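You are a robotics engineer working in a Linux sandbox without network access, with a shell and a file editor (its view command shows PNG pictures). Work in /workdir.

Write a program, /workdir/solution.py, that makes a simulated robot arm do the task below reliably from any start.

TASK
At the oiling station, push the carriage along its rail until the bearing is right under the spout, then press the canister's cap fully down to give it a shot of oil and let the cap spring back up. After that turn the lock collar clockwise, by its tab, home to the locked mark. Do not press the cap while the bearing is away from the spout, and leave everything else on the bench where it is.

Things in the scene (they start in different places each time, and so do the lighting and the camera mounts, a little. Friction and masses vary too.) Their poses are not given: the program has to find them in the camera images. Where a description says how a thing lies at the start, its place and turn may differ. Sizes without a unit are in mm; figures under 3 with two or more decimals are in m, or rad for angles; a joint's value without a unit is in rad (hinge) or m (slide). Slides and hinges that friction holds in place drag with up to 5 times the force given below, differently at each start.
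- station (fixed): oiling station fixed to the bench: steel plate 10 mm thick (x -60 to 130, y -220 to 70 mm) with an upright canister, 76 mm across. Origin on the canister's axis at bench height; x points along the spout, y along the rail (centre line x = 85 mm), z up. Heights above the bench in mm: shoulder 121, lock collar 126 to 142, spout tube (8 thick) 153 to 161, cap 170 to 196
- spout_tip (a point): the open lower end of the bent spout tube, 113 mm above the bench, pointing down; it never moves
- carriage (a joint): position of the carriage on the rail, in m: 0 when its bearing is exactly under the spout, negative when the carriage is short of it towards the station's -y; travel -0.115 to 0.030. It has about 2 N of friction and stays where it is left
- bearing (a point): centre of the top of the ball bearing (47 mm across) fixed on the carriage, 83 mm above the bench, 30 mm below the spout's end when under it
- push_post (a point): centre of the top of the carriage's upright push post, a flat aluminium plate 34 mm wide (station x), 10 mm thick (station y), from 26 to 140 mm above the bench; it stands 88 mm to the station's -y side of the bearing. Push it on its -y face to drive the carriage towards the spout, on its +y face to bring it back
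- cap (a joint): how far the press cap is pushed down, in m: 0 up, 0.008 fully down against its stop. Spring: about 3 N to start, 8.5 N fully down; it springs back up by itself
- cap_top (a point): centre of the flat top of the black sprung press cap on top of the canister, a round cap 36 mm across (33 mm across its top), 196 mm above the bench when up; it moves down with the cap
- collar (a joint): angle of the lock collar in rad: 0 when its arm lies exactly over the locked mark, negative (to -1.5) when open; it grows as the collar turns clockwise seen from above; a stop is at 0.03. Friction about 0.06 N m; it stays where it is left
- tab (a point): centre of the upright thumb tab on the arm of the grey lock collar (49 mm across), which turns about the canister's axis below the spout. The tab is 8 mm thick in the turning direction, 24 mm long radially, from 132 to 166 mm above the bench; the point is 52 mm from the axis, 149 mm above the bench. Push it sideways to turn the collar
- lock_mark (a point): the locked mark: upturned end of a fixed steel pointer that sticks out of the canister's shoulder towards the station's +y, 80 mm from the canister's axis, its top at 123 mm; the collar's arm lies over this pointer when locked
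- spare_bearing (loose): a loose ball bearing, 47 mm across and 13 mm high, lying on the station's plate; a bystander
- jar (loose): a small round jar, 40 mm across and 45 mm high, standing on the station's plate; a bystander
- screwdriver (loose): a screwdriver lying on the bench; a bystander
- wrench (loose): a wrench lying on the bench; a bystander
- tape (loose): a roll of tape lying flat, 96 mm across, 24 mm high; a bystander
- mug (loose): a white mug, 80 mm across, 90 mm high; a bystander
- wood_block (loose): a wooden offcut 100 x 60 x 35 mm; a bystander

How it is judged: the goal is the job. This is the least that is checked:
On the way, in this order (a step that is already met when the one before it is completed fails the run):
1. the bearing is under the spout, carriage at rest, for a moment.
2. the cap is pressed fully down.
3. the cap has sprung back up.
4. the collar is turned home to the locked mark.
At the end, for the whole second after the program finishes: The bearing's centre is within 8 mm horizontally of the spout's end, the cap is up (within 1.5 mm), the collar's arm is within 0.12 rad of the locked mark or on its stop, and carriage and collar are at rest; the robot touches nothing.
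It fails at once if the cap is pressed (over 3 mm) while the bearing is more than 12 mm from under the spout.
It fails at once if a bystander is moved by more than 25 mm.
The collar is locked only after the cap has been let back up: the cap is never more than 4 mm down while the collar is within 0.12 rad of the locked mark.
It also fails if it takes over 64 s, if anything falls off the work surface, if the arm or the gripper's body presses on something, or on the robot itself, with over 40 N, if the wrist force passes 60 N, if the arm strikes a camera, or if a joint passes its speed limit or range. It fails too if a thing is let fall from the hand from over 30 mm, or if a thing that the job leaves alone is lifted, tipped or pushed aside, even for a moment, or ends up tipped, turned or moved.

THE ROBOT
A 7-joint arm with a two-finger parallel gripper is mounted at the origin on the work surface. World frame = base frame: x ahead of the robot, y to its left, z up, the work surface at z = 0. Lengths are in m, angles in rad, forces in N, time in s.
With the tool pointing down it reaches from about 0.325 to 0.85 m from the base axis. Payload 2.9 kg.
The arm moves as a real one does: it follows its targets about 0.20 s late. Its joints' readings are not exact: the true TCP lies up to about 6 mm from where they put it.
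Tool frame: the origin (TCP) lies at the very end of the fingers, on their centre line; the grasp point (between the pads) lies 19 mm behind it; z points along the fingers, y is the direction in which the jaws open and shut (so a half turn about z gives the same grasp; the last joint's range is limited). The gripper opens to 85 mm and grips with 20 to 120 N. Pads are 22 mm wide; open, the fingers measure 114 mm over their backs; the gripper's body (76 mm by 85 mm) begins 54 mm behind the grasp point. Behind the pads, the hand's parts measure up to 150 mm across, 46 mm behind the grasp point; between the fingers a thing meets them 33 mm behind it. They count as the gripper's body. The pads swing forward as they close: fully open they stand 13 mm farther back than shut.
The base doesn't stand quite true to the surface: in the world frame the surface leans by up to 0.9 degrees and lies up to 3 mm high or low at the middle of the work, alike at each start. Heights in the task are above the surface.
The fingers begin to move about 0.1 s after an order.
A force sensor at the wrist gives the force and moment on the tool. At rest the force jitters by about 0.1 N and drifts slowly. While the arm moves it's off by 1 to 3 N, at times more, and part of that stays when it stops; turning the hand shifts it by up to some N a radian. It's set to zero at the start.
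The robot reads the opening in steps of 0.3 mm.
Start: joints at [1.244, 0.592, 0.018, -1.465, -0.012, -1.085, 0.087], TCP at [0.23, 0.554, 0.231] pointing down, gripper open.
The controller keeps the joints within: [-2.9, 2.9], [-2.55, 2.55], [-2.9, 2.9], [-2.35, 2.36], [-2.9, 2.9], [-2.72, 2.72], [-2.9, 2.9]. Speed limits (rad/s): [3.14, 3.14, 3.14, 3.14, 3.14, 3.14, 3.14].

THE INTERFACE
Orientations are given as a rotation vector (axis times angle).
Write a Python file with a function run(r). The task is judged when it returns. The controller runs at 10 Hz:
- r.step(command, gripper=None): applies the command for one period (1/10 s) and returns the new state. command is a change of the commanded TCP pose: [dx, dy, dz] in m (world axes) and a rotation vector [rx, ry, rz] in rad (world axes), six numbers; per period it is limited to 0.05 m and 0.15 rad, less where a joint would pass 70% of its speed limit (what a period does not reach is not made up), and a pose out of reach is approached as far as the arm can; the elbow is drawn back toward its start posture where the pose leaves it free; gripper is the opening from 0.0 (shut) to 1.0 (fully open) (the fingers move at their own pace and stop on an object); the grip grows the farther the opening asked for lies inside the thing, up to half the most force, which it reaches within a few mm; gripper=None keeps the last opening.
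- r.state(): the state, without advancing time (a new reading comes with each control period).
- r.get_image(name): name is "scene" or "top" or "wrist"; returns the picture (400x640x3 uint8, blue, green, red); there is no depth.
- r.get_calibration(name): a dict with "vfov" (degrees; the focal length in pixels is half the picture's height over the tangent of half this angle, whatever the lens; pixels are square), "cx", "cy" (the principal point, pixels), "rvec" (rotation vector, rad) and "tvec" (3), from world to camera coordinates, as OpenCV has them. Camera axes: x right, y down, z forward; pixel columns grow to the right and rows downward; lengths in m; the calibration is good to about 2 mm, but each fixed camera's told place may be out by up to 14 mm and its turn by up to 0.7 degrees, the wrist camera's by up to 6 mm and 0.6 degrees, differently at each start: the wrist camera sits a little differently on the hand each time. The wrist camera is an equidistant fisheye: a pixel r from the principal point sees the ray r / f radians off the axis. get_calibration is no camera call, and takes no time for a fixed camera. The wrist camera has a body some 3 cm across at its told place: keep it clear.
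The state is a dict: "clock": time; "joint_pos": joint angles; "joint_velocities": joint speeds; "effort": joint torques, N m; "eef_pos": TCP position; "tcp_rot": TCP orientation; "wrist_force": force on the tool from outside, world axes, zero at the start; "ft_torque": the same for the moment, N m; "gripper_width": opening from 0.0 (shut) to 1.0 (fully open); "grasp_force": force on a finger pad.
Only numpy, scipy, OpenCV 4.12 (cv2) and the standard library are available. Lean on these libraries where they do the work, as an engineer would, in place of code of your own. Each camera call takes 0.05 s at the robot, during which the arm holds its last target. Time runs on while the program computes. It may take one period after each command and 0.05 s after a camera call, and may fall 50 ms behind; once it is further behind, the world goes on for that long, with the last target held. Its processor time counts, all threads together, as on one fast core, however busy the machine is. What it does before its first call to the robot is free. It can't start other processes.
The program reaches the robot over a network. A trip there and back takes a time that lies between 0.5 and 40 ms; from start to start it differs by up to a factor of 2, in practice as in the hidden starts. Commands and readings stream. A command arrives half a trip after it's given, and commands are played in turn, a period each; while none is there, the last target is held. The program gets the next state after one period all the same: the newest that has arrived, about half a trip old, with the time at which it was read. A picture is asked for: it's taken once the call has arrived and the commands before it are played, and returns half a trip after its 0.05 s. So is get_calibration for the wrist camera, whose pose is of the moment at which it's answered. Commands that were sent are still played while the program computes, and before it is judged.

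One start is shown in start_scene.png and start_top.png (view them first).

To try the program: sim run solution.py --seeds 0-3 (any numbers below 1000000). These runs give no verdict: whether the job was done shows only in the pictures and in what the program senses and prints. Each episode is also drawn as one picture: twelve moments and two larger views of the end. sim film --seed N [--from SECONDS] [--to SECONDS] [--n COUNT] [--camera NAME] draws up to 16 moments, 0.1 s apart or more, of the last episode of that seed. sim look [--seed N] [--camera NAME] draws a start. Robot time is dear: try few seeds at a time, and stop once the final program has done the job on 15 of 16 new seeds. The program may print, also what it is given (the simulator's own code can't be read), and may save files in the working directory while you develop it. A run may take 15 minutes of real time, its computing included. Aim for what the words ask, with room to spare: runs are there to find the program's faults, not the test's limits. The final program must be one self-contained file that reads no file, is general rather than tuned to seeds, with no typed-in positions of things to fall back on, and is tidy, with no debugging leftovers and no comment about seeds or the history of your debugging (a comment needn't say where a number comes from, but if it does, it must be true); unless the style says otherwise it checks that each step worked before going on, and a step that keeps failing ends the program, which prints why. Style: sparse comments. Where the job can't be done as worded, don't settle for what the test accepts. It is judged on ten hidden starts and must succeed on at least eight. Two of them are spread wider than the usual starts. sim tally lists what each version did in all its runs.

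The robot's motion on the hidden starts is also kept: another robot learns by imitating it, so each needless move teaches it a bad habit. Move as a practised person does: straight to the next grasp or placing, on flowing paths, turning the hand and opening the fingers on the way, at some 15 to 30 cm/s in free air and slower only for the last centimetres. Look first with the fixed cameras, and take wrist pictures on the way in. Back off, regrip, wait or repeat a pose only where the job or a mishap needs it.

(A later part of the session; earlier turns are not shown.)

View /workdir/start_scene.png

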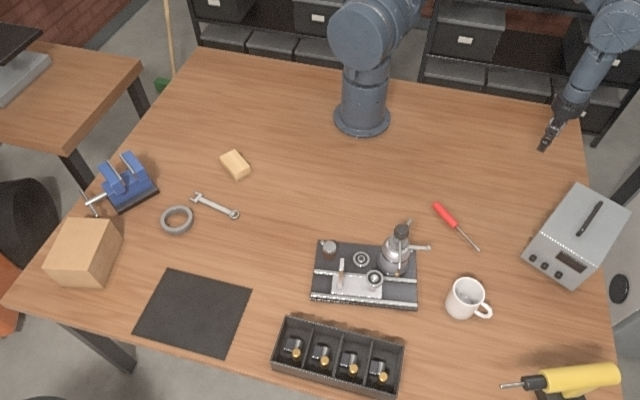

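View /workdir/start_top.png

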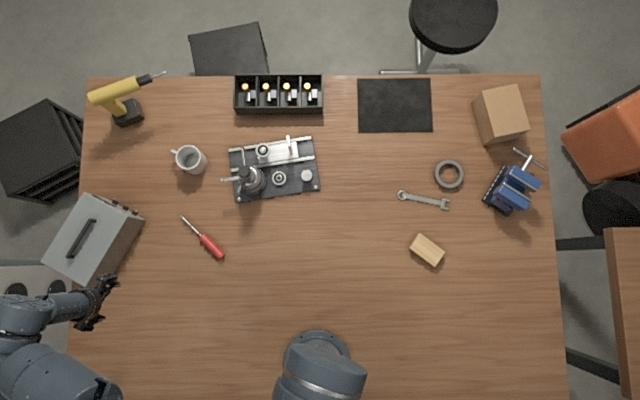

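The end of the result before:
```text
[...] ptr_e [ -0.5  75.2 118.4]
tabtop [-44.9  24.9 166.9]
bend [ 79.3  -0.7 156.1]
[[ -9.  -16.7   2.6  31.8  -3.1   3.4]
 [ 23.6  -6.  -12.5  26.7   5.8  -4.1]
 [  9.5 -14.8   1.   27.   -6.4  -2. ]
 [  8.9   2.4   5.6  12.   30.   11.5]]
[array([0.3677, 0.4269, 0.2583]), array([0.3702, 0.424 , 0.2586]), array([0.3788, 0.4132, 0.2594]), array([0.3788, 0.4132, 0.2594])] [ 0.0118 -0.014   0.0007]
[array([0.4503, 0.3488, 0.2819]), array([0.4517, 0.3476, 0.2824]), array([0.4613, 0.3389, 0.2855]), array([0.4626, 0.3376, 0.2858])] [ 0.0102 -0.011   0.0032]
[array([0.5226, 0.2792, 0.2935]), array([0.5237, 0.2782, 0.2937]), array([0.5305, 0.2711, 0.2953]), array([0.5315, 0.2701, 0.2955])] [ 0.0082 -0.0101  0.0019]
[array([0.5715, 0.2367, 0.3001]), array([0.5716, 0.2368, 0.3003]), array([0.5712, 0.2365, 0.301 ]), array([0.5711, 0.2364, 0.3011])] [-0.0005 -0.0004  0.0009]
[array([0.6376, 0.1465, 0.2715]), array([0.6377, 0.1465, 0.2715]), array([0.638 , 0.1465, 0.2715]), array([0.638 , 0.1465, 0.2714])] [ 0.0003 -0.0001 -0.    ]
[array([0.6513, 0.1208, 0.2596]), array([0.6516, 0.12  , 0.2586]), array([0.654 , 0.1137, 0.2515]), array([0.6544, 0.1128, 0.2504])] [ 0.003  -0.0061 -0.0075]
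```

```bash
cd /workdir; cat > vis.py <<'E'
import cv2
import numpy as np
from scipy.optimize import least_squares
from scipy.spatial.transform import Rotation as Rot

MM = 1e-3
FIXED, CARRIAGE, COLLAR, CAP = range(4)
ANY, BRIGHT, DARK, WOOD = range(4)

def rz(a):
    c, s = np.cos(a), np.sin(a)
    return np.array([[c, -s, 0], [s, c, 0], [0, 0, 1.0]])

def unit(v):
    return v / np.maximum(np.linalg.norm(v, axis=-1, keepdims=True), 1e-9)

# part, low corner, high corner, contrast, outline of the top face only, sample spacing
BOXES = [
    (FIXED, (-60, -220, 0), (130, 70, 10), WOOD, False, 6),
    (FIXED, (44, -217, 10), (54, 67, 20), BRIGHT, True, 8),
    (FIXED, (115, -217, 10), (125, 67, 20), BRIGHT, True, 8),
    (FIXED, (-4, 34, 113), (4, 76, 117), ANY, False, 4),
    (FIXED, (-4, 76, 113), (4, 84, 123), ANY, False, 4),
    (CARRIAGE, (57, -110, 12), (113, 24, 26), BRIGHT, True, 6),
    (CARRIAGE, (68, -93, 26), (102, -83, 140), ANY, False, 5),
    (COLLAR, (-4, 40, 132), (4, 64, 166), ANY, False, 2.5),
]
# part, x, y, z, radius, contrast, samples
RINGS = [
    (CARRIAGE, 85, 0, 83, 17.5, DARK, 36),
    (CARRIAGE, 85, 0, 83, 11, BRIGHT, 24),
    (CAP, 0, 0, 196, 16.5, ANY, 36),
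    (FIXED, -51, -205, 14.5, 5.5, BRIGHT, 10),
    (FIXED, -51, 55, 14.5, 5.5, BRIGHT, 10),
]
# part, x, y, radius, bottom, top
CYLINDERS = [
    (FIXED, 0, 0, 39, 10, 112), (FIXED, 0, 0, 26, 112, 142), (FIXED, 0, 0, 16, 142, 172), (CAP, 0, 0, 18, 170, 194),
    (CARRIAGE, 85, 0, 24, 69, 82), (CARRIAGE, 85, 0, 12, 26, 69), (CARRIAGE, 85, 0, 6.5, 83, 90),
    (FIXED, 85, 0, 6, 113, 158),
]
SPOUT_BOX = (FIXED, (15, -4, 153), (80, 4, 161))

def place(points, part, joints, vectors=False):
    """Move points given at zero joint values to joints = (carriage, collar, cap)."""
    out = points.copy()
    out[part == COLLAR] = points[part == COLLAR] @ rz(joints[1])
    if not vectors:
        out[part == CARRIAGE, 1] += joints[0]
        out[part == CAP, 2] -= joints[2]
    return out

def box_edges(lo, hi, top_only, spacing):
    """Rows of point, tangent and the normals of the two faces that meet there."""
    rows = []
    eye = np.eye(3)
    for k in range(2 if top_only else 3):
        i, j = [a for a in range(3) if a != k]
        n = max(int((hi[k] - lo[k]) / spacing), 1)
        for si in (-1, 1):
            for sj in (1,) if top_only else (-1, 1):
                p = np.zeros((n, 3))
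                p[:, k] = lo[k] + (np.arange(n) + 0.5) / n * (hi[k] - lo[k])
                p[:, i], p[:, j] = (hi if si > 0 else lo)[i], (hi if sj > 0 else lo)[j]
                rows.append(np.c_[p * MM, np.tile(np.r_[eye[k], si * eye[i], sj * eye[j]], (n, 1))])
    return np.vstack(rows)

def station_edges():
    rows = []
    for k,(part, lo, hi, contrast, top_only, spacing) in enumerate(BOXES):
        e = box_edges(lo, hi, top_only, spacing)
        rows.append(np.c_[e, np.tile([part, contrast, 0,k], (len(e), 1))])
    for k,(part, x, y, z, radius, contrast, n) in enumerate(RINGS):
        a = np.arange(n) * 2 * np.pi / n
        out = np.c_[np.cos(a), np.sin(a), 0 * a]
        rows.append(np.c_[([x, y, z] + radius * out) * MM, np.cross([0, 0, 1], out), out, out,
                          np.tile([part, contrast, 1,20+k], (n, 1))])
    return np.vstack(rows)

EDGES = station_edges()

def hidden(points, eye, joints):
    """Which points the station's own solids hide from the eye."""
    covered = np.zeros(len(points), bool)
    def ray(part):
        p = place(np.vstack([points, eye]), np.full(len(points) + 1, part), -np.asarray(joints))
        return p[:-1] / MM, unit(p[-1] - p[:-1]) + 1e-9
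    rays = [ray(part) for part in range(4)]
    for part, lo, hi, *_ in BOXES + [SPOUT_BOX]:
        p, d = rays[part]
        a, b = (lo - p) / d, (hi - p) / d
        covered |= np.maximum(np.minimum(a, b).max(1), 1.0) < np.maximum(a, b).min(1)
    for part, x, y, radius, bottom, top in CYLINDERS:
        p, d = rays[part]
        q = p[:, :2] - (x, y)
        near, far = np.maximum((bottom - p[:, 2]) / d[:, 2], 1.0), (top - p[:, 2]) / d[:, 2]
        t = np.clip(-(q * d[:, :2]).sum(1) / (d[:, :2] ** 2).sum(1), near, far)
        covered |= (far > near) & (np.linalg.norm(q + t[:, None] * d[:, :2], axis=1) < radius)
    return covered

class Picture:
    def __init__(self, image, cal, fisheye=True):
        self.image=image
        self.f = image.shape[0] / 2 / np.tan(np.radians(cal["vfov"]) / 2)
        self.centre = np.array([cal["cx"], cal["cy"]])
        self.fisheye=fisheye
        b, g, r = cv2.split(cv2.GaussianBlur(image.astype(np.float32), (0, 0), 0.7))
        total = b + g + r + 45
        self.channels = cv2.merge([np.log(total), 3 * (r - b) / total])

    def project(self, x):
        side = np.hypot(x[:, 0], x[:, 1]) + 1e-12
        scale = np.arctan2(side, x[:, 2]) / side if self.fisheye else 1 / x[:, 2]
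        return self.centre + self.f * scale[:, None] * x[:, :2]

    def edge_frames(self, x, tangent, outward):
        uv = self.project(x)
        along = unit(self.project(x + 1e-4 * tangent) - uv)
        normal = np.c_[-along[:, 1], along[:, 0]]
        return uv, normal * np.sign(((self.project(x + 1e-4 * outward) - uv) * normal).sum(1))[:, None]

    def strength(self, uv, normal, contrast, reach):
        """Edge strength at each whole pixel from -reach to reach along the normals."""
        steps = np.arange(-reach - 1, reach + 2)
        at = (uv[:, None] + steps[:, None] * normal[:, None]).astype(np.float32)
        v = cv2.remap(self.channels, at, None, cv2.INTER_LINEAR, borderMode=cv2.BORDER_REPLICATE)
        light, warmth = np.moveaxis(v[:, 2:] - v[:, :-2], 2, 0)
        return np.maximum(np.choose(contrast[:, None], [np.hypot(light, 1.5*warmth), -light, light, 2 * warmth]), 0)

    def match(self, uv, normal, contrast, reach):
        """The likeliest image edge on each normal, and how clear it is."""
        s = self.strength(uv, normal, contrast, reach + 1)
        steps = np.arange(-reach, reach + 1)
        peak = (s[:, 1:-1] >= s[:, :-2]) & (s[:, 1:-1] >= s[:, 2:])
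        score = peak * np.sqrt(s[:, 1:-1]) * np.exp(-0.5 * (steps / reach) ** 2)
        i, k = np.arange(len(s)), score.argmax(1)
        a, b, c = s[i, k], s[i, k + 1], s[i, k + 2]
        shift = steps[k] + np.clip(0.5 * (c - a) / np.maximum(2 * b - a - c, 1e-6), -0.5, 0.5)
        return uv + shift[:, None] * normal, peak[i, k] * np.clip((b - 0.04) / 0.16, 0, 1)

HAND_OUTLINE = np.float32([[80,420],[80,345],[200,288],[245,288],[250,255],[268,243],[310,243],[328,255],[330,292],[365,292],[490,355],[490,420]])
HAND_MASK=np.zeros((400,640),np.uint8); cv2.fillPoly(HAND_MASK,[HAND_OUTLINE.astype(np.int32)],1)

def visible(pic, R, t, joints, edges=None):
    """Outline samples in view; R, t take the station's frame to the camera's."""
    e = EDGES if edges is None else edges
    part = e[:, 12]
    p = place(e[:, :3], part, joints)
    tangent, n1, n2 = (place(e[:, k:k + 3], part, joints, True) for k in (3, 6, 9))
    eye = -R.T @ t
    f1, f2 = ((eye - p) * n1).sum(1), ((eye - p) * n2).sum(1)
    keep = (f1 * f2 < 0) | (e[:, 14] > 0)
    e, p = e[keep], p[keep]
    uv, normal = pic.edge_frames(p @ R.T + t, tangent[keep] @ R.T, (n1 + n2)[keep] @ R.T)
    px = np.clip(uv, 0, [639, 399]).astype(int)
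    keep = (uv > 4).all(1) & (uv < [635, 395]).all(1) & ~hidden(p, eye, joints)
    if pic.fisheye: keep &= HAND_MASK[px[:, 1], px[:, 0]] == 0
    return e[keep], uv[keep], normal[keep]

def draw(pic,R,t,joints,scale=2):
    e,uv,n=visible(pic,R,t,joints)
    im=cv2.resize(pic.image,None,fx=scale,fy=scale,interpolation=cv2.INTER_CUBIC)
    for (u,v),p in zip(uv,e[:,12]): cv2.circle(im,(int((u+.5)*scale*8-4),int((v+.5)*scale*8-4)),10,[(0,255,0),(255,0,0),(0,255,255),(255,0,255)][int(p)],-1,cv2.LINE_AA,3)
    return im

def refine(pic,R,t,joints,reaches=(8,5,3,2),js=(.01,.1,.002)):
    j0=np.array(joints,float); j=j0.copy()
    for reach in reaches:
        e,uv,n=visible(pic,R,t,j)
        m,w=pic.match(uv,n,e[:,13].astype(int),reach)
        def res(x):
            X=place(e[:,:3],e[:,12],x[6:])@(R@cv2.Rodrigues(x[:3])[0]).T+t+x[3:6]
            return np.r_[((pic.project(X)-m)*n).sum(1)*np.sqrt(w),(x[6:]-j0)/js]
        s=least_squares(res,np.r_[np.zeros(6),j],loss='cauchy',f_scale=max(reach/5,.5),x_scale=[.01]*3+[.001]*4+[.02,.002],max_nfev=5)
        R=R@cv2.Rodrigues(s.x[:3])[0];t=t+s.x[3:6];j=s.x[6:]
    return R,t,j,e,s.fun[:len(e)]/np.sqrt(w+1e-9),w
E
cat > t1.py <<'E'
from vis import *
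import pickle,time
np.set_printoptions(precision=4,suppress=True,linewidth=150)
E=pickle.load(open('d/e00.pkl','rb'))
x,y,a=E['pose']
out=[];stat={}
for i,p in enumerate(E['pics']):
    c=p['c1'];pic=Picture(p['im'],c)
    Rc=Rot.from_rotvec(c['rvec']).as_matrix()
    t0=time.time()
    R,t=Rc@rz(a),Rc@[x,y,0]+c['tvec']
    best=(-1,)
    e,uv,n=visible(pic,R,t,(-.083,-1.06,0)); S=np.minimum(pic.strength(uv,n,e[:,13].astype(int),60),.4)
    P=place(e[:,:3],e[:,12],(-.083,-1.06,0))@R.T+t
    for dx in np.arange(-.036,.037,.003):
      for dy in np.arange(-.036,.037,.003):
        d=np.clip(((pic.project(P+R@[dx,dy,0])-uv)*n).sum(1).round().astype(int)+60,0,120)
        sc=S[np.arange(len(S)),d].sum()
        if sc>best[0]:best=(sc,dx,dy)
    t=t+R@[best[1],best[2],0]; t0=time.time()
    R,t,j,e,r,w=refine(pic,R,t,(-.083,-1.06,0))
    o=[Rot.from_rotvec(c['rvec']).inv().apply(t-c['tvec']) for c in (p['c0'],p['c1'])]
    print(i,o[0],o[1],Rot.from_matrix(Rc.T@R).as_rotvec(),j,len(e),round(np.mean(w*(abs(r)<1)),2),round(time.time()-t0,3))
    out.append(draw(pic,R,t,j))
    for ee,rr,ww in zip(e,r,w):
        if ww>.5: stat.setdefault((int(ee[15]),tuple((ee[6:9]+ee[9:12]).astype(int).tolist()) if ee[15]<20 else ()),[]).append(-rr*np.linalg.norm(R@ee[:3]+t)/310*1e3)
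for k in sorted(stat):
    if len(stat[k])>12: print(k,len(stat[k]),np.percentile(stat[k],[25,50,75]).round(2))
cv2.imwrite('z.png',np.vstack([np.hstack([out[i][:640,150:1100] for i in r]) for r in ((2,6),(8,12),(9,13))]))
E
python3 t1.py
```

View /workdir/z.png

```text
0 [ 0.5626  0.2871 -0.0023] [ 0.5671  0.2678 -0.0013] [0.0065 0.0042 0.1398] [-0.0791 -1.1324  0.0013] 370 0.25 0.136
1 [ 0.5753  0.2024 -0.0028] [0.5814 0.1909 0.0003] [ 0.0176 -0.0056  0.1393] [-0.0811 -1.0196  0.0039] 455 0.74 0.074
2 [ 0.5728  0.2074 -0.0039] [ 0.579   0.1979 -0.002 ] [ 0.0136 -0.002   0.1473] [-0.0836 -1.0535  0.0003] 518 0.8 0.084
3 [ 0.5729  0.2078 -0.0032] [ 0.5726  0.2075 -0.0024] [ 0.0103 -0.0061  0.171 ] [-0.0841 -1.0612  0.0022] 508 0.76 0.081
4 [ 0.5709  0.2081 -0.0022] [ 0.5714  0.2082 -0.0023] [ 0.0055 -0.0037  0.1772] [-0.0846 -1.0736  0.0012] 418 0.77 0.078
5 [0.5709 0.2088 0.0001] [ 0.5721  0.2024 -0.0067] [0.0122 0.0017 0.175 ] [-0.0833 -1.06    0.0001] 379 0.75 0.088
6 [ 0.5703  0.2077 -0.0004] [ 0.5707  0.2077 -0.0004] [0.0127 0.0007 0.1708] [-0.0827 -1.06   -0.0004] 373 0.77 0.071
7 [0.5714 0.2077 0.0002] [0.5712 0.2079 0.0001] [ 0.0174 -0.0017  0.1741] [-0.0829 -1.06    0.    ] 336 0.78 0.074
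8 [ 0.5741  0.2094 -0.002 ] [ 0.5739  0.21   -0.002 ] [ 0.0125 -0.0061  0.1718] [-0.0839 -1.0469  0.0018] 473 0.77 0.079
9 [ 0.5773  0.21   -0.0011] [ 0.5764  0.212  -0.0014] [0.0088 0.0015 0.1723] [-0.083  -1.075  -0.0096] 277 0.72 0.071
10 [ 0.5831  0.2086 -0.0002] [ 0.5838  0.2084 -0.0004] [ 0.0037 -0.017   0.1659] [-0.0819 -1.0831 -0.0095] 297 0.71 0.068
11 [ 0.5814  0.211  -0.0002] [ 0.5814  0.2108 -0.0001] [ 0.02   -0.0089  0.1702] [-0.083  -1.0776 -0.004 ] 410 0.75 0.075
12 [ 0.5735  0.1991 -0.0024] [ 0.5747  0.2001 -0.0026] [ 0.0054 -0.0033  0.1673] [-0.0822 -1.0532  0.0001] 422 0.81 0.078
13 [0.5749 0.2113 0.0009] [0.5757 0.2106 0.0021] [ 0.0168 -0.0073  0.1776] [-0.0835 -1.0645  0.0007] 396 0.71 0.073
14 [ 0.5714  0.207  -0.0061] [ 0.5718  0.2074 -0.006 ] [0.0044 0.0004 0.1665] [-0.0837 -1.06   -0.0006] 362 0.85 0.079
(0, (-1, 0, -1)) 34 [-0.2   0.    0.25]
(0, (-1, 0, 1)) 408 [-0.21  0.03  0.23]
(0, (0, -1, 1)) 256 [-0.92 -0.35  0.05]
(0, (0, 1, -1)) 89 [-0.51 -0.07  0.09]
(0, (0, 1, 1)) 239 [-1.31 -0.59 -0.14]
(0, (1, 0, -1)) 236 [-1.83 -1.43 -1.1 ]
(0, (1, 0, 1)) 339 [-1.82 -0.99 -0.29]
(1, (-1, 0, 1)) 235 [-0.51 -0.25 -0.02]
(1, (1, 0, 1)) 201 [-0.18  0.61  1.09]
(2, (-1, 0, 1)) 175 [-0.42 -0.16  0.02]
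(2, (1, 0, 1)) 245 [0.14 0.4  0.65]
(3, (-1, 0, -1)) 21 [1.12 1.64 1.85]
(3, (-1, 0, 1)) 85 [0.56 1.07 1.74]
(3, (0, 1, 1)) 19 [1.43 2.05 2.19]
(3, (1, 0, -1)) 96 [-0.24 -0.09  0.01]
(3, (1, 0, 1)) 29 [-0.11  0.31  1.18]
(4, (-1, 0, 1)) 20 [-0.12  0.58  1.18]
(4, (0, 1, 1)) 13 [2.08 2.33 2.6 ]
(4, (1, 0, -1)) 20 [-1.08 -0.66 -0.16]
(4, (1, 1, 0)) 17 [-0.66  0.17  0.79]
(5, (-1, 0, 1)) 100 [-0.72 -0.29 -0.12]
(5, (0, -1, 1)) 45 [0.11 0.29 0.45]
(5, (0, 1, 1)) 18 [1.46 1.59 2.21]
(5, (1, 0, 1)) 107 [-0.88 -0.61 -0.45]
(6, (-1, -1, 0)) 108 [-0.98 -0.32 -0.01]
(6, (-1, 1, 0)) 81 [-0.31 -0.12  0.2 ]
(6, (0, -1, 1)) 65 [0.02 0.3  0.7 ]
(6, (0, 1, -1)) 29 [-0.57 -0.17 -0.02]
(6, (1, -1, 0)) 40 [-0.58 -0.34 -0.15]
(6, (1, 0, 1)) 15 [-0.04  0.27  0.33]
(6, (1, 1, 0)) 143 [-0.51 -0.08  0.19]
(7, (-1, -1, 0)) 62 [-1.21 -0.28  0.44]
(7, (-1, 0, 1)) 56 [-0.26 -0.03  0.17]
(7, (-1, 1, 0)) 34 [-2.24 -0.33 -0.12]
(7, (0, 1, 1)) 17 [-0.47  0.41  1.2 ]
(7, (1, -1, 0)) 21 [-0.92 -0.08  0.9 ]
(7, (1, 0, -1)) 54 [-0.1   0.28  0.94]
(7, (1, 0, 1)) 18 [-0.05  0.12  0.3 ]
(7, (1, 1, 0)) 47 [-0.93 -0.78 -0.47]
(20, ()) 461 [-0.05  0.1   0.25]
(21, ()) 308 [0.04 0.16 0.35]
(22, ()) 349 [-0.38 -0.08  0.2 ]
(23, ()) 113 [0.07 0.42 0.91]
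(24, ()) 79 [-0.39  0.33  1.01]
```

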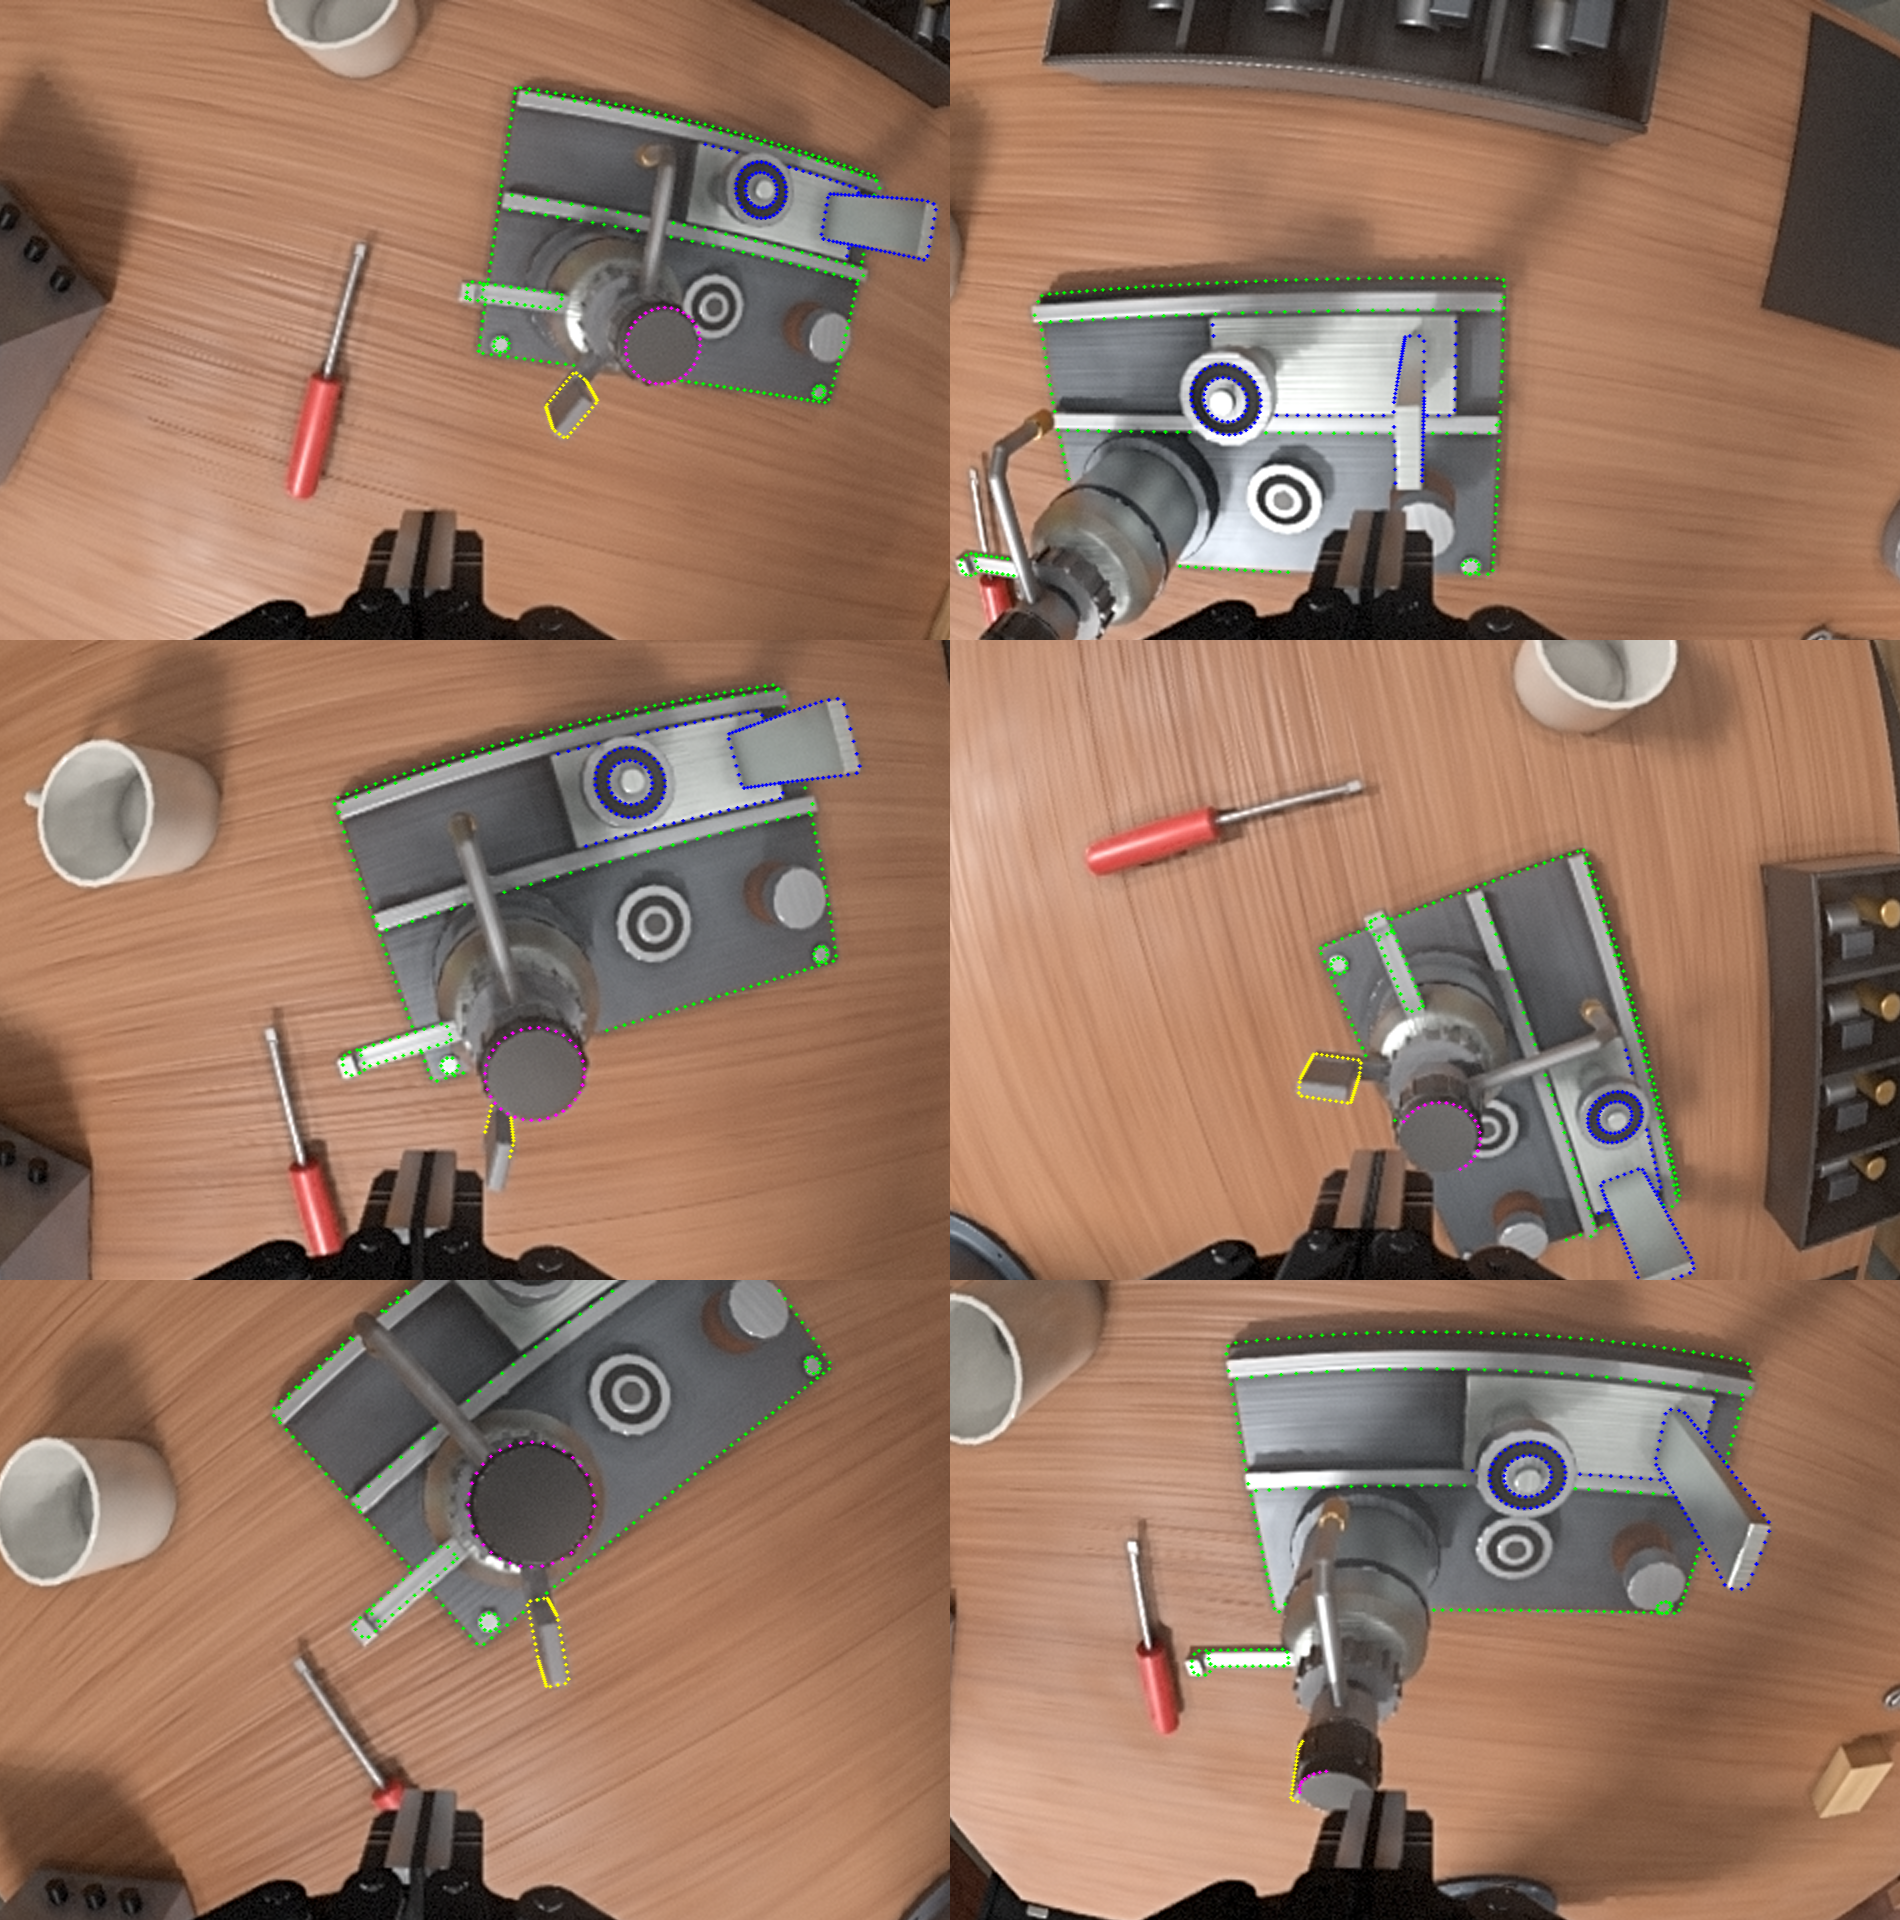

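```bash
cd /workdir; cat > t2.py <<'E'
from vis import *
import pickle,glob,time
np.set_printoptions(precision=2,suppress=True,linewidth=150)
def pad_edges():
    rows=[]
    for s in (-1,1):
        for a,b,out,n in (((10,42.5,-13),(-10,42.5,-13),(0,-1,1),12),((11,43.5,-13),(11,48.5,-13),(1,0,1),8),((-11,42.5,-16),(-11,42.5,-44),(-1,-1,0),12)):
            a,b,out=(np.multiply(v,(1,s,1)) for v in (a,b,out))
            rows.append(np.c_[np.linspace(a,b,n)*MM,np.tile(np.r_[unit(b-a),out],(n,1))])
    return np.vstack(rows)
def mount(pic,R,t):
    e=pad_edges();c=np.full(len(e),DARK)
    grid=np.stack(np.meshgrid(*[np.arange(-8,8.1,1)*MM]*3),-1).reshape(-1,3)
    X=e[:,:3]@R.T+t
    uv,n=pic.edge_frames(X,e[:,3:6]@R.T,e[:,6:]@R.T)
    J=np.stack([((pic.project(X+d*MM)-uv)*n).sum(1)/MM for d in np.eye(3)])
    S=np.minimum(pic.strength(uv,n,c,30),.8)
    d=grid[S[np.arange(len(e)),np.clip(np.rint(grid@J).astype(int)+30,0,60)].sum(1).argmax()]
    uv,n=pic.edge_frames(X+d,e[:,3:6]@R.T,e[:,6:]@R.T)
    m,w=pic.match(uv,n,c,3)
    s=least_squares(lambda d:((pic.project(X+d)-m)*n).sum(1)*w,d,loss='cauchy',f_scale=.5,x_scale=MM)
    return s.x,np.mean(abs(s.fun)),np.mean(w*(abs(s.fun)<1)),pic.project(X+s.x)
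D=[];T=[]
for f in sorted(glob.glob('d/g*.pkl')):
    g=pickle.load(open(f,'rb'));im,c=g['wrist'];s=g['s'];pic=Picture(im,c)
    Rc=Rot.from_rotvec(c['rvec']).as_matrix()
    R=Rc@Rot.from_rotvec(s['tcp_rot']).as_matrix();t=Rc@s['eef_pos']+c['tvec']
    d,r,q,uv=mount(pic,R,t);D.append(-R.T@d*1e3);print(D[-1],round(r,2),round(q,2))
    z=cv2.resize(((im/255.)**.6*255).astype(np.uint8)[245:365,140:450],None,fx=3,fy=3,interpolation=cv2.INTER_CUBIC)
    for u,v in uv: cv2.circle(z,(int((u-140+.5)*3),int((v-245+.5)*3)),1,(0,255,0),-1)
    T.append(z)
print(np.mean(D,0),np.std(D,0))
cv2.imwrite('z.png',np.vstack([np.hstack(T[i:i+2]) for i in (0,2,4,6)]))
# independent mount estimate from the multi-view run
E=pickle.load(open('d/e00.pkl','rb'))
E
python3 t2.py
```

View /workdir/z.png

```text
[2.18 3.42 4.79] 0.13 0.69
[ 3.19 -2.5   6.23] 0.69 0.62
[ 4.81 -1.14  5.72] 0.5 0.61
[ 1.69 -0.93  6.67] 0.85 0.58
[-4.29 -1.79  0.45] 0.16 0.59
[-0.61 -0.67 -0.78] 1.25 0.68
[-0.09  0.87  5.03] 0.12 0.69
[11.32  3.66 -5.95] 0.2 0.53
[0.81 1.56 4.75] 0.22 0.7
[ 0.27 -2.91  4.53] 0.38 0.69
[ 4.47 -2.08  1.87] 0.22 0.67
[3.32 3.03 1.65] 0.19 0.69
[2.25 0.04 2.91] [3.63 2.28 3.51]
```

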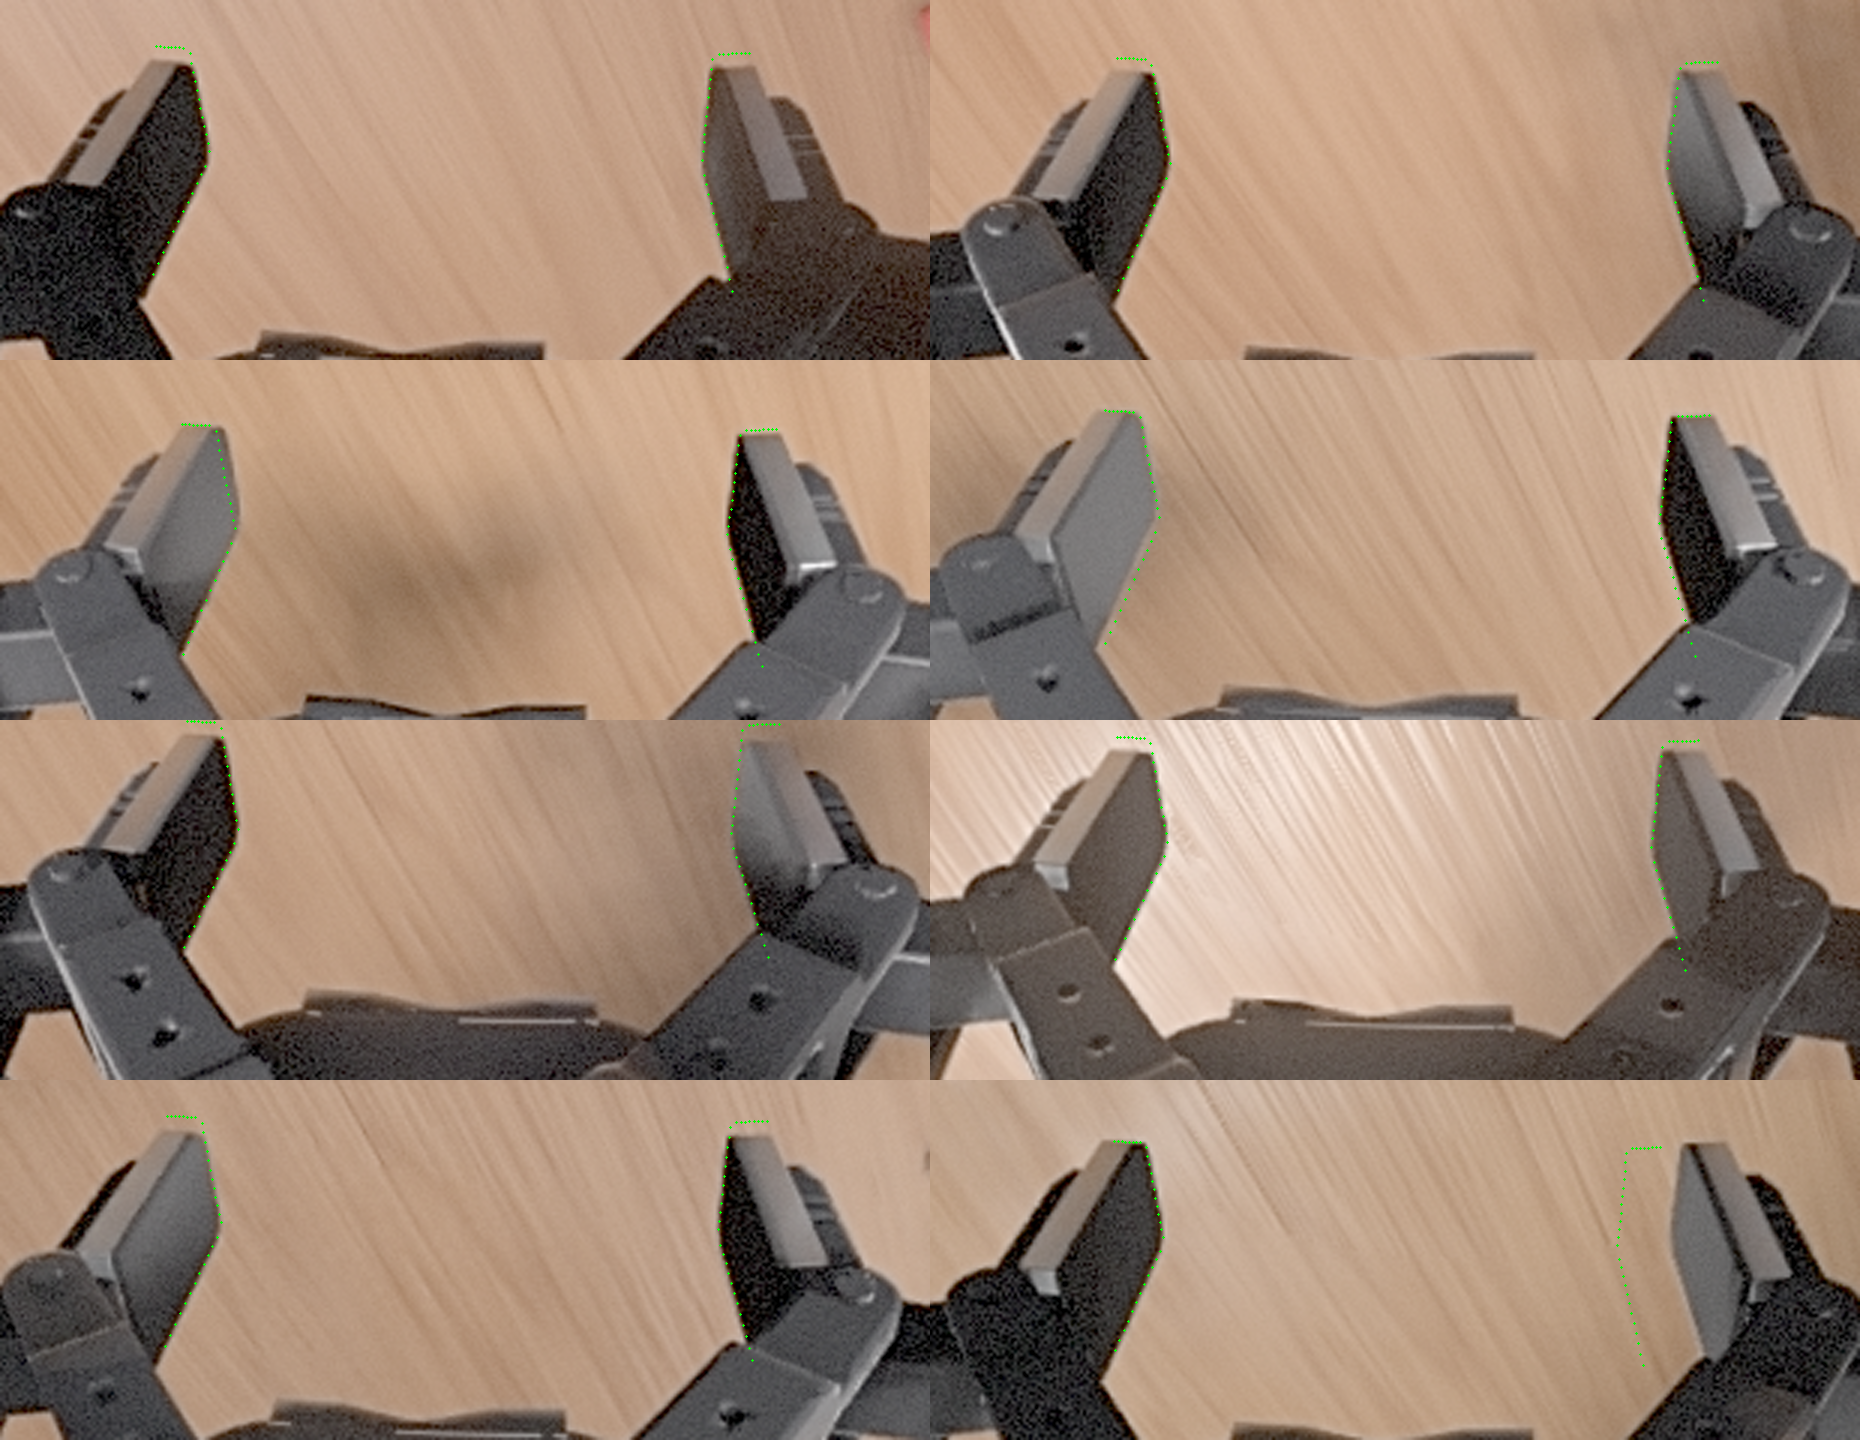

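```bash
cd /workdir; python3 - <<'E'
import re
s=open('vis.py').read()
s=s.replace("self.channels = cv2.merge([np.log(total), 3 * (r - b) / total])","self.channels = cv2.merge([total, 3 * (r - b) / total, cv2.blur(total, (15, 15))])")
s=s.replace("""        light, warmth = np.moveaxis(v[:, 2:] - v[:, :-2], 2, 0)
""","""        change = v[:, 2:] - v[:, :-2]
        light, warmth = change[..., 0] / v[:, 1:-1, 2], change[..., 1]
""")
s=s.replace("(-4, 34, 113), (4, 76, 117)","(-5, 34, 113), (5, 76, 117)").replace("(-4, 76, 113), (4, 84, 123)","(-5, 76, 113), (5, 85, 123)")
s=s.replace("(CAP, 0, 0, 196, 16.5, ANY, 36),","(FIXED, 0, 0, 194.5, 17.7, ANY, 48),").replace("(CAP, 0, 0, 18, 170, 194)","(FIXED, 0, 0, 17.6, 170, 194)")
s=s.replace("np.cross([0, 0, 1], out), out, out,","np.cross([0, 0, 1], out), out, np.tile([0,0,1],(n,1)) if z>190 else out,").replace("[part, contrast, 1,20+k]","[part, contrast, z<190,20+k]")
s=s.replace("(57, -110, 12), (113, 24, 26)","(57.5, -110, 12), (112.5, 25, 26)")
open('vis.py','w').write(s)
s=open('t1.py').read()
s=s.replace("out=[];","BA=[];out=[];").replace("    out.append(draw","    BA.append((p,R,t))\n    out.append(draw")
s+='''
def res(x):
    o=[]
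    for p,R,t in BA:
        if p['tag']!='still': continue
        c=p['c0'];Rc=Rot.from_rotvec(c['rvec']).as_matrix()
        dR=Rot.from_rotvec(x[6:9]).as_matrix()
        Rm=dR@Rc@Rot.from_rotvec(x[:3]).as_matrix(); tm=dR@(Rc@x[3:6]+c['tvec'])+x[9:]
        P=np.array([0,0,.12])
        o+=list((Rm@P+tm-R@P-t)*1e3)+list(Rot.from_matrix(Rm@R.T).as_rotvec()*150)
    return np.r_[o,x[6:9]/.007,x[9:]/.005]
s=least_squares(res,np.r_[0,0,a,x,y,0,np.zeros(6)])
print(s.x,s.fun[:-6].reshape(-1,6).round(1))
p=BA[3][0];c=p['c0'];st=p['s'][1];Rc=Rot.from_rotvec(c['rvec']).as_matrix();Rt=Rc@Rot.from_rotvec(st['tcp_rot']).as_matrix();tt=Rc@st['eef_pos']+c['tvec']
print('cam in tool',-Rt.T@tt)
print('equiv',-Rt.T@(Rot.from_rotvec(s.x[6:9]).apply(tt)+s.x[9:]-tt)*1e3)
'''
open('t1.py','w').write(s)
s=open('t2.py').read()
s=s.replace("def pad_edges():","XN,XF,YI,ZT=[float(v) for v in __import__('sys').argv[1:]]\ndef pad_edges():")
s=s.replace("(((10,42.5,-13),(-10,42.5,-13),(0,-1,1),12),((11,43.5,-13),(11,48.5,-13),(1,0,1),8),((-11,42.5,-16),(-11,42.5,-44),(-1,-1,0),12))","(((XN-2,YI,ZT),(2-XF,YI,ZT),(0,-1,1),10),((XN,44,ZT),(XN,48.5,ZT),(1,0,1),10),((-XF,YI,-16),(-XF,YI,-38),(-1,-1,0),10))")
s=s.replace("c=np.full(len(e),DARK)","c=np.full(len(e),ANY)").replace("30),.8)","30),.4)")
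open('t2.py','w').write(s)
E
python3 t1.py; for a in "11 11 42.5 -13" "10 10 42.5 -13" "9.5 9.5 42.5 -13" "9 9 42.5 -13"; do echo $a; python3 t2.py $a; done
```

```text
0 [ 0.5622  0.2883 -0.0018] [ 0.5668  0.269  -0.0008] [ 0.0245 -0.0063  0.1423] [-0.0757 -1.0743  0.    ] 345 0.24 0.139
1 [ 0.5755  0.2021 -0.0044] [ 0.5815  0.1905 -0.0013] [ 0.0081 -0.0096  0.14  ] [-0.0818 -1.0538  0.    ] 444 0.75 0.126
2 [ 0.5726  0.2074 -0.0048] [ 0.5787  0.1979 -0.0029] [ 0.0083 -0.0003  0.1482] [-0.0843 -1.0751  0.    ] 509 0.82 0.183
3 [ 0.573   0.2076 -0.004 ] [ 0.5727  0.2073 -0.0031] [ 0.0104 -0.0002  0.1686] [-0.084  -1.0693  0.    ] 498 0.76 0.146
4 [ 0.5712  0.2077 -0.0018] [ 0.5717  0.2077 -0.0019] [ 0.0137 -0.0006  0.1733] [-0.0832 -1.0634  0.    ] 407 0.73 0.091
5 [0.5711 0.2088 0.0002] [ 0.5723  0.2023 -0.0066] [0.0147 0.0014 0.1731] [-0.0828 -1.06    0.    ] 369 0.73 0.115
6 [0.5707 0.2079 0.0003] [0.5711 0.2079 0.0003] [ 0.0154 -0.001   0.1698] [-0.0826 -1.06    0.    ] 367 0.76 0.124
7 [ 0.5714  0.2072 -0.0005] [ 0.5712  0.2074 -0.0006] [ 0.0152 -0.0029  0.1745] [-0.0827 -1.06    0.    ] 338 0.76 0.143
8 [ 0.5742  0.2092 -0.0029] [ 0.5739  0.2099 -0.0029] [ 0.0116 -0.001   0.1696] [-0.0841 -1.0524  0.    ] 467 0.8 0.132
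9 [ 0.577   0.2099 -0.0012] [ 0.5762  0.2119 -0.0015] [ 0.0112 -0.0023  0.1742] [-0.083  -1.0597  0.    ] 289 0.76 0.104
10 [ 0.583   0.2087 -0.0001] [ 0.5836  0.2085 -0.0004] [ 0.0057 -0.0126  0.1673] [-0.0821 -1.0827  0.    ] 310 0.81 0.134
11 [0.5815 0.2106 0.    ] [0.5815 0.2105 0.0001] [ 0.0266 -0.0064  0.1702] [-0.0821 -1.0524  0.    ] 401 0.77 0.138
12 [ 0.5732  0.1991 -0.0029] [ 0.5744  0.2001 -0.0031] [-0.0002 -0.0056  0.1699] [-0.0827 -1.0673  0.    ] 409 0.81 0.123
13 [0.575  0.2113 0.0004] [0.5758 0.2107 0.0016] [ 0.0157 -0.0079  0.176 ] [-0.0836 -1.0657  0.    ] 391 0.68 0.125
14 [ 0.5705  0.2071 -0.004 ] [ 0.571   0.2075 -0.0039] [0.0124 0.0001 0.1711] [-0.0834 -1.06    0.    ] 364 0.83 0.118
(0, (-1, 0, -1)) 34 [-0.23 -0.02  0.14]
(0, (-1, 0, 1)) 408 [-0.21  0.02  0.28]
(0, (0, -1, 1)) 255 [-0.89 -0.3   0.01]
(0, (0, 1, -1)) 89 [-0.65 -0.24 -0.09]
(0, (0, 1, 1)) 240 [-1.21 -0.73 -0.03]
(0, (1, 0, -1)) 239 [-1.96 -1.59 -1.32]
(0, (1, 0, 1)) 340 [-1.58 -0.76 -0.14]
(1, (-1, 0, 1)) 236 [-0.67 -0.42 -0.11]
(1, (1, 0, 1)) 199 [-0.2   0.34  1.13]
(2, (-1, 0, 1)) 175 [-0.48 -0.21  0.04]
(2, (1, 0, 1)) 247 [0.17 0.35 0.59]
(3, (-1, 0, -1)) 20 [0.14 0.29 0.48]
(3, (-1, 0, 1)) 102 [0.09 0.39 0.92]
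(3, (0, 1, 1)) 17 [1.19 1.93 2.28]
(3, (1, 0, -1)) 96 [-1.99 -1.26 -0.84]
(3, (1, 0, 1)) 30 [-0.29 -0.17 -0.02]
(4, (-1, 0, 1)) 21 [-0.43  0.    0.34]
(4, (0, 1, 1)) 21 [1.21 1.83 2.08]
(4, (1, 0, -1)) 20 [-1.55 -0.93  0.41]
(4, (1, 1, 0)) 18 [-1.21 -0.39  0.15]
(5, (-1, 0, 1)) 99 [-0.22 -0.    0.11]
(5, (0, -1, 1)) 45 [-0.02  0.2   0.36]
(5, (0, 1, 1)) 20 [0.11 0.3  0.72]
(5, (1, 0, 1)) 106 [-0.29 -0.11  0.05]
(6, (-1, -1, 0)) 105 [-1.   -0.42 -0.07]
(6, (-1, 1, 0)) 82 [-0.52 -0.2   0.23]
(6, (0, -1, 1)) 65 [0.05 0.26 0.62]
(6, (0, 1, -1)) 24 [-0.85 -0.38 -0.13]
(6, (1, -1, 0)) 39 [-0.45 -0.15 -0.05]
(6, (1, 0, 1)) 15 [-0.11  0.11  0.27]
(6, (1, 1, 0)) 146 [-0.48 -0.15  0.08]
(7, (-1, -1, 0)) 66 [-1.17 -0.34  0.42]
(7, (-1, 0, 1)) 55 [-0.14  0.02  0.12]
(7, (-1, 1, 0)) 37 [-1.28 -1.2  -0.23]
(7, (0, 1, 1)) 17 [0.05 0.44 0.65]
(7, (1, -1, 0)) 19 [-1.72 -0.61  0.79]
(7, (1, 0, -1)) 52 [-0.04  0.31  1.04]
(7, (1, 0, 1)) 18 [-0.47 -0.02  0.09]
(7, (1, 1, 0)) 48 [-1.27 -0.85 -0.5 ]
(20, ()) 464 [0.16 0.32 0.51]
(21, ()) 307 [-0.12 -0.    0.17]
(22, ()) 283 [-0.3  -0.08  0.23]
(23, ()) 114 [-0.06  0.26  0.7 ]
(24, ()) 80 [-0.67  0.11  0.93]
[ 0.0087 -0.0056  0.1641  0.5778  0.2039 -0.0055 -0.0036 -0.0016 -0.0084 -0.0041  0.0041 -0.0024] [[-0.6  1.4 -1.9  0.3 -0.2 -0.5]
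 [-0.1 -0.3 -0.8  0.2  0.1  0.4]
 [ 0.5 -0.8  0.6  0.1  0.4  0. ]
 [-0.3 -1.1  0.1 -0.3  0.2  0.5]
 [-0.1  0.6 -1.   0.2 -0.3 -0.5]
 [-0.3  0.2  0.9 -0.2 -0.8 -0.1]
 [-0.1 -0.7  1.6 -1.   0.6 -0.4]
 [-0.2  0.   1.6  2.1 -0.2 -0.2]
 [-0.8  0.2 -1.4  1.  -0.7 -0.5]
 [ 2.2  0.2  0.4 -0.7 -0.8  0.8]
 [-0.2  0.1 -0.2  0.3  0.5 -0.3]]
cam in tool [ 0.0832  0.0112 -0.1437]
equiv [3.6832 4.0818 3.9837]
11 11 42.5 -13
[2.66 3.38 8.17] 0.82 0.72
[ 3.22 -2.53  9.11] 0.72 0.69
[ 4.95 -1.11  5.52] 0.87 0.66
[ 1.89 -0.77  6.27] 0.73 0.68
[-3.19 -1.47  2.91] 0.94 0.55
[ 0.91 -1.   -0.1 ] 0.87 0.57
[1.32 1.4  6.98] 0.87 0.61
[ 1.4  -1.92  9.44] 0.93 0.63
[1.49 1.79 8.09] 0.59 0.63
[ 2.06 -3.36  5.49] 0.82 0.59
[ 5.79 -1.63  4.16] 0.91 0.68
[3.96 3.06 4.39] 0.81 0.7
[ 2.21 -0.35  5.87] [2.19 2.11 2.66]
10 10 42.5 -13
[3.66 3.43 4.92] 0.42 0.88
[ 3.1  -2.01  7.91] 0.56 0.84
[ 5.65 -1.33  2.89] 0.57 0.79
[ 0.89 -0.84  6.27] 0.2 1.0
[-2.79 -1.9   0.61] 0.41 0.9
[ 0.6  -0.64 -1.34] 0.39 0.9
[1.54 0.97 5.  ] 0.28 0.95
[ 1.27 -2.45  7.96] 0.35 0.92
[2.35 1.72 5.49] 0.46 0.87
[ 1.64 -2.94  4.59] 0.2 0.93
[ 6.17 -2.11  1.91] 0.35 1.0
[4.89 3.11 1.18] 0.28 0.98
[ 2.41 -0.42  3.95] [2.38 2.1  2.8 ]
9.5 9.5 42.5 -13
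[2.51 3.82 6.01] 0.37 0.87
[ 4.67 -2.42  5.29] 0.44 0.84
[ 5.98 -1.36  2.4 ] 0.43 0.85
[ 0.86 -0.78  5.72] 0.22 0.98
[-2.56 -1.91  0.22] 0.36 0.86
[ 0.86 -0.63 -1.62] 0.41 0.87
[1.62 0.99 4.61] 0.3 1.0
[ 1.44 -2.43  7.52] 0.35 1.0
[2.78 1.64 4.5 ] 0.44 0.85
[ 1.67 -2.93  4.05] 0.23 0.94
[ 6.28 -2.14  1.25] 0.28 1.0
[4.89 3.15 0.77] 0.34 0.95
[ 2.58 -0.42  3.39] [2.42 2.19 2.64]
9 9 42.5 -13
[2.52 3.8  5.26] 0.4 0.8
[ 3.7  -2.17  5.16] 0.46 0.86
[ 5.82 -1.41  2.11] 0.52 0.82
[ 0.48 -0.66  5.51] 0.42 0.85
[-2.62 -1.98 -0.07] 0.52 0.83
[ 0.63 -0.55 -1.89] 0.5 0.72
[1.11 1.12 4.33] 0.51 0.83
[ 0.73 -2.22  7.5 ] 0.43 0.93
[2.74 1.51 3.87] 0.44 0.88
[ 1.55 -2.89  3.86] 0.5 0.86
[ 6.15 -2.23  0.9 ] 0.39 0.95
[4.65 3.22 0.49] 0.45 0.85
[ 2.29 -0.37  3.09] [2.41 2.17 2.65]
```

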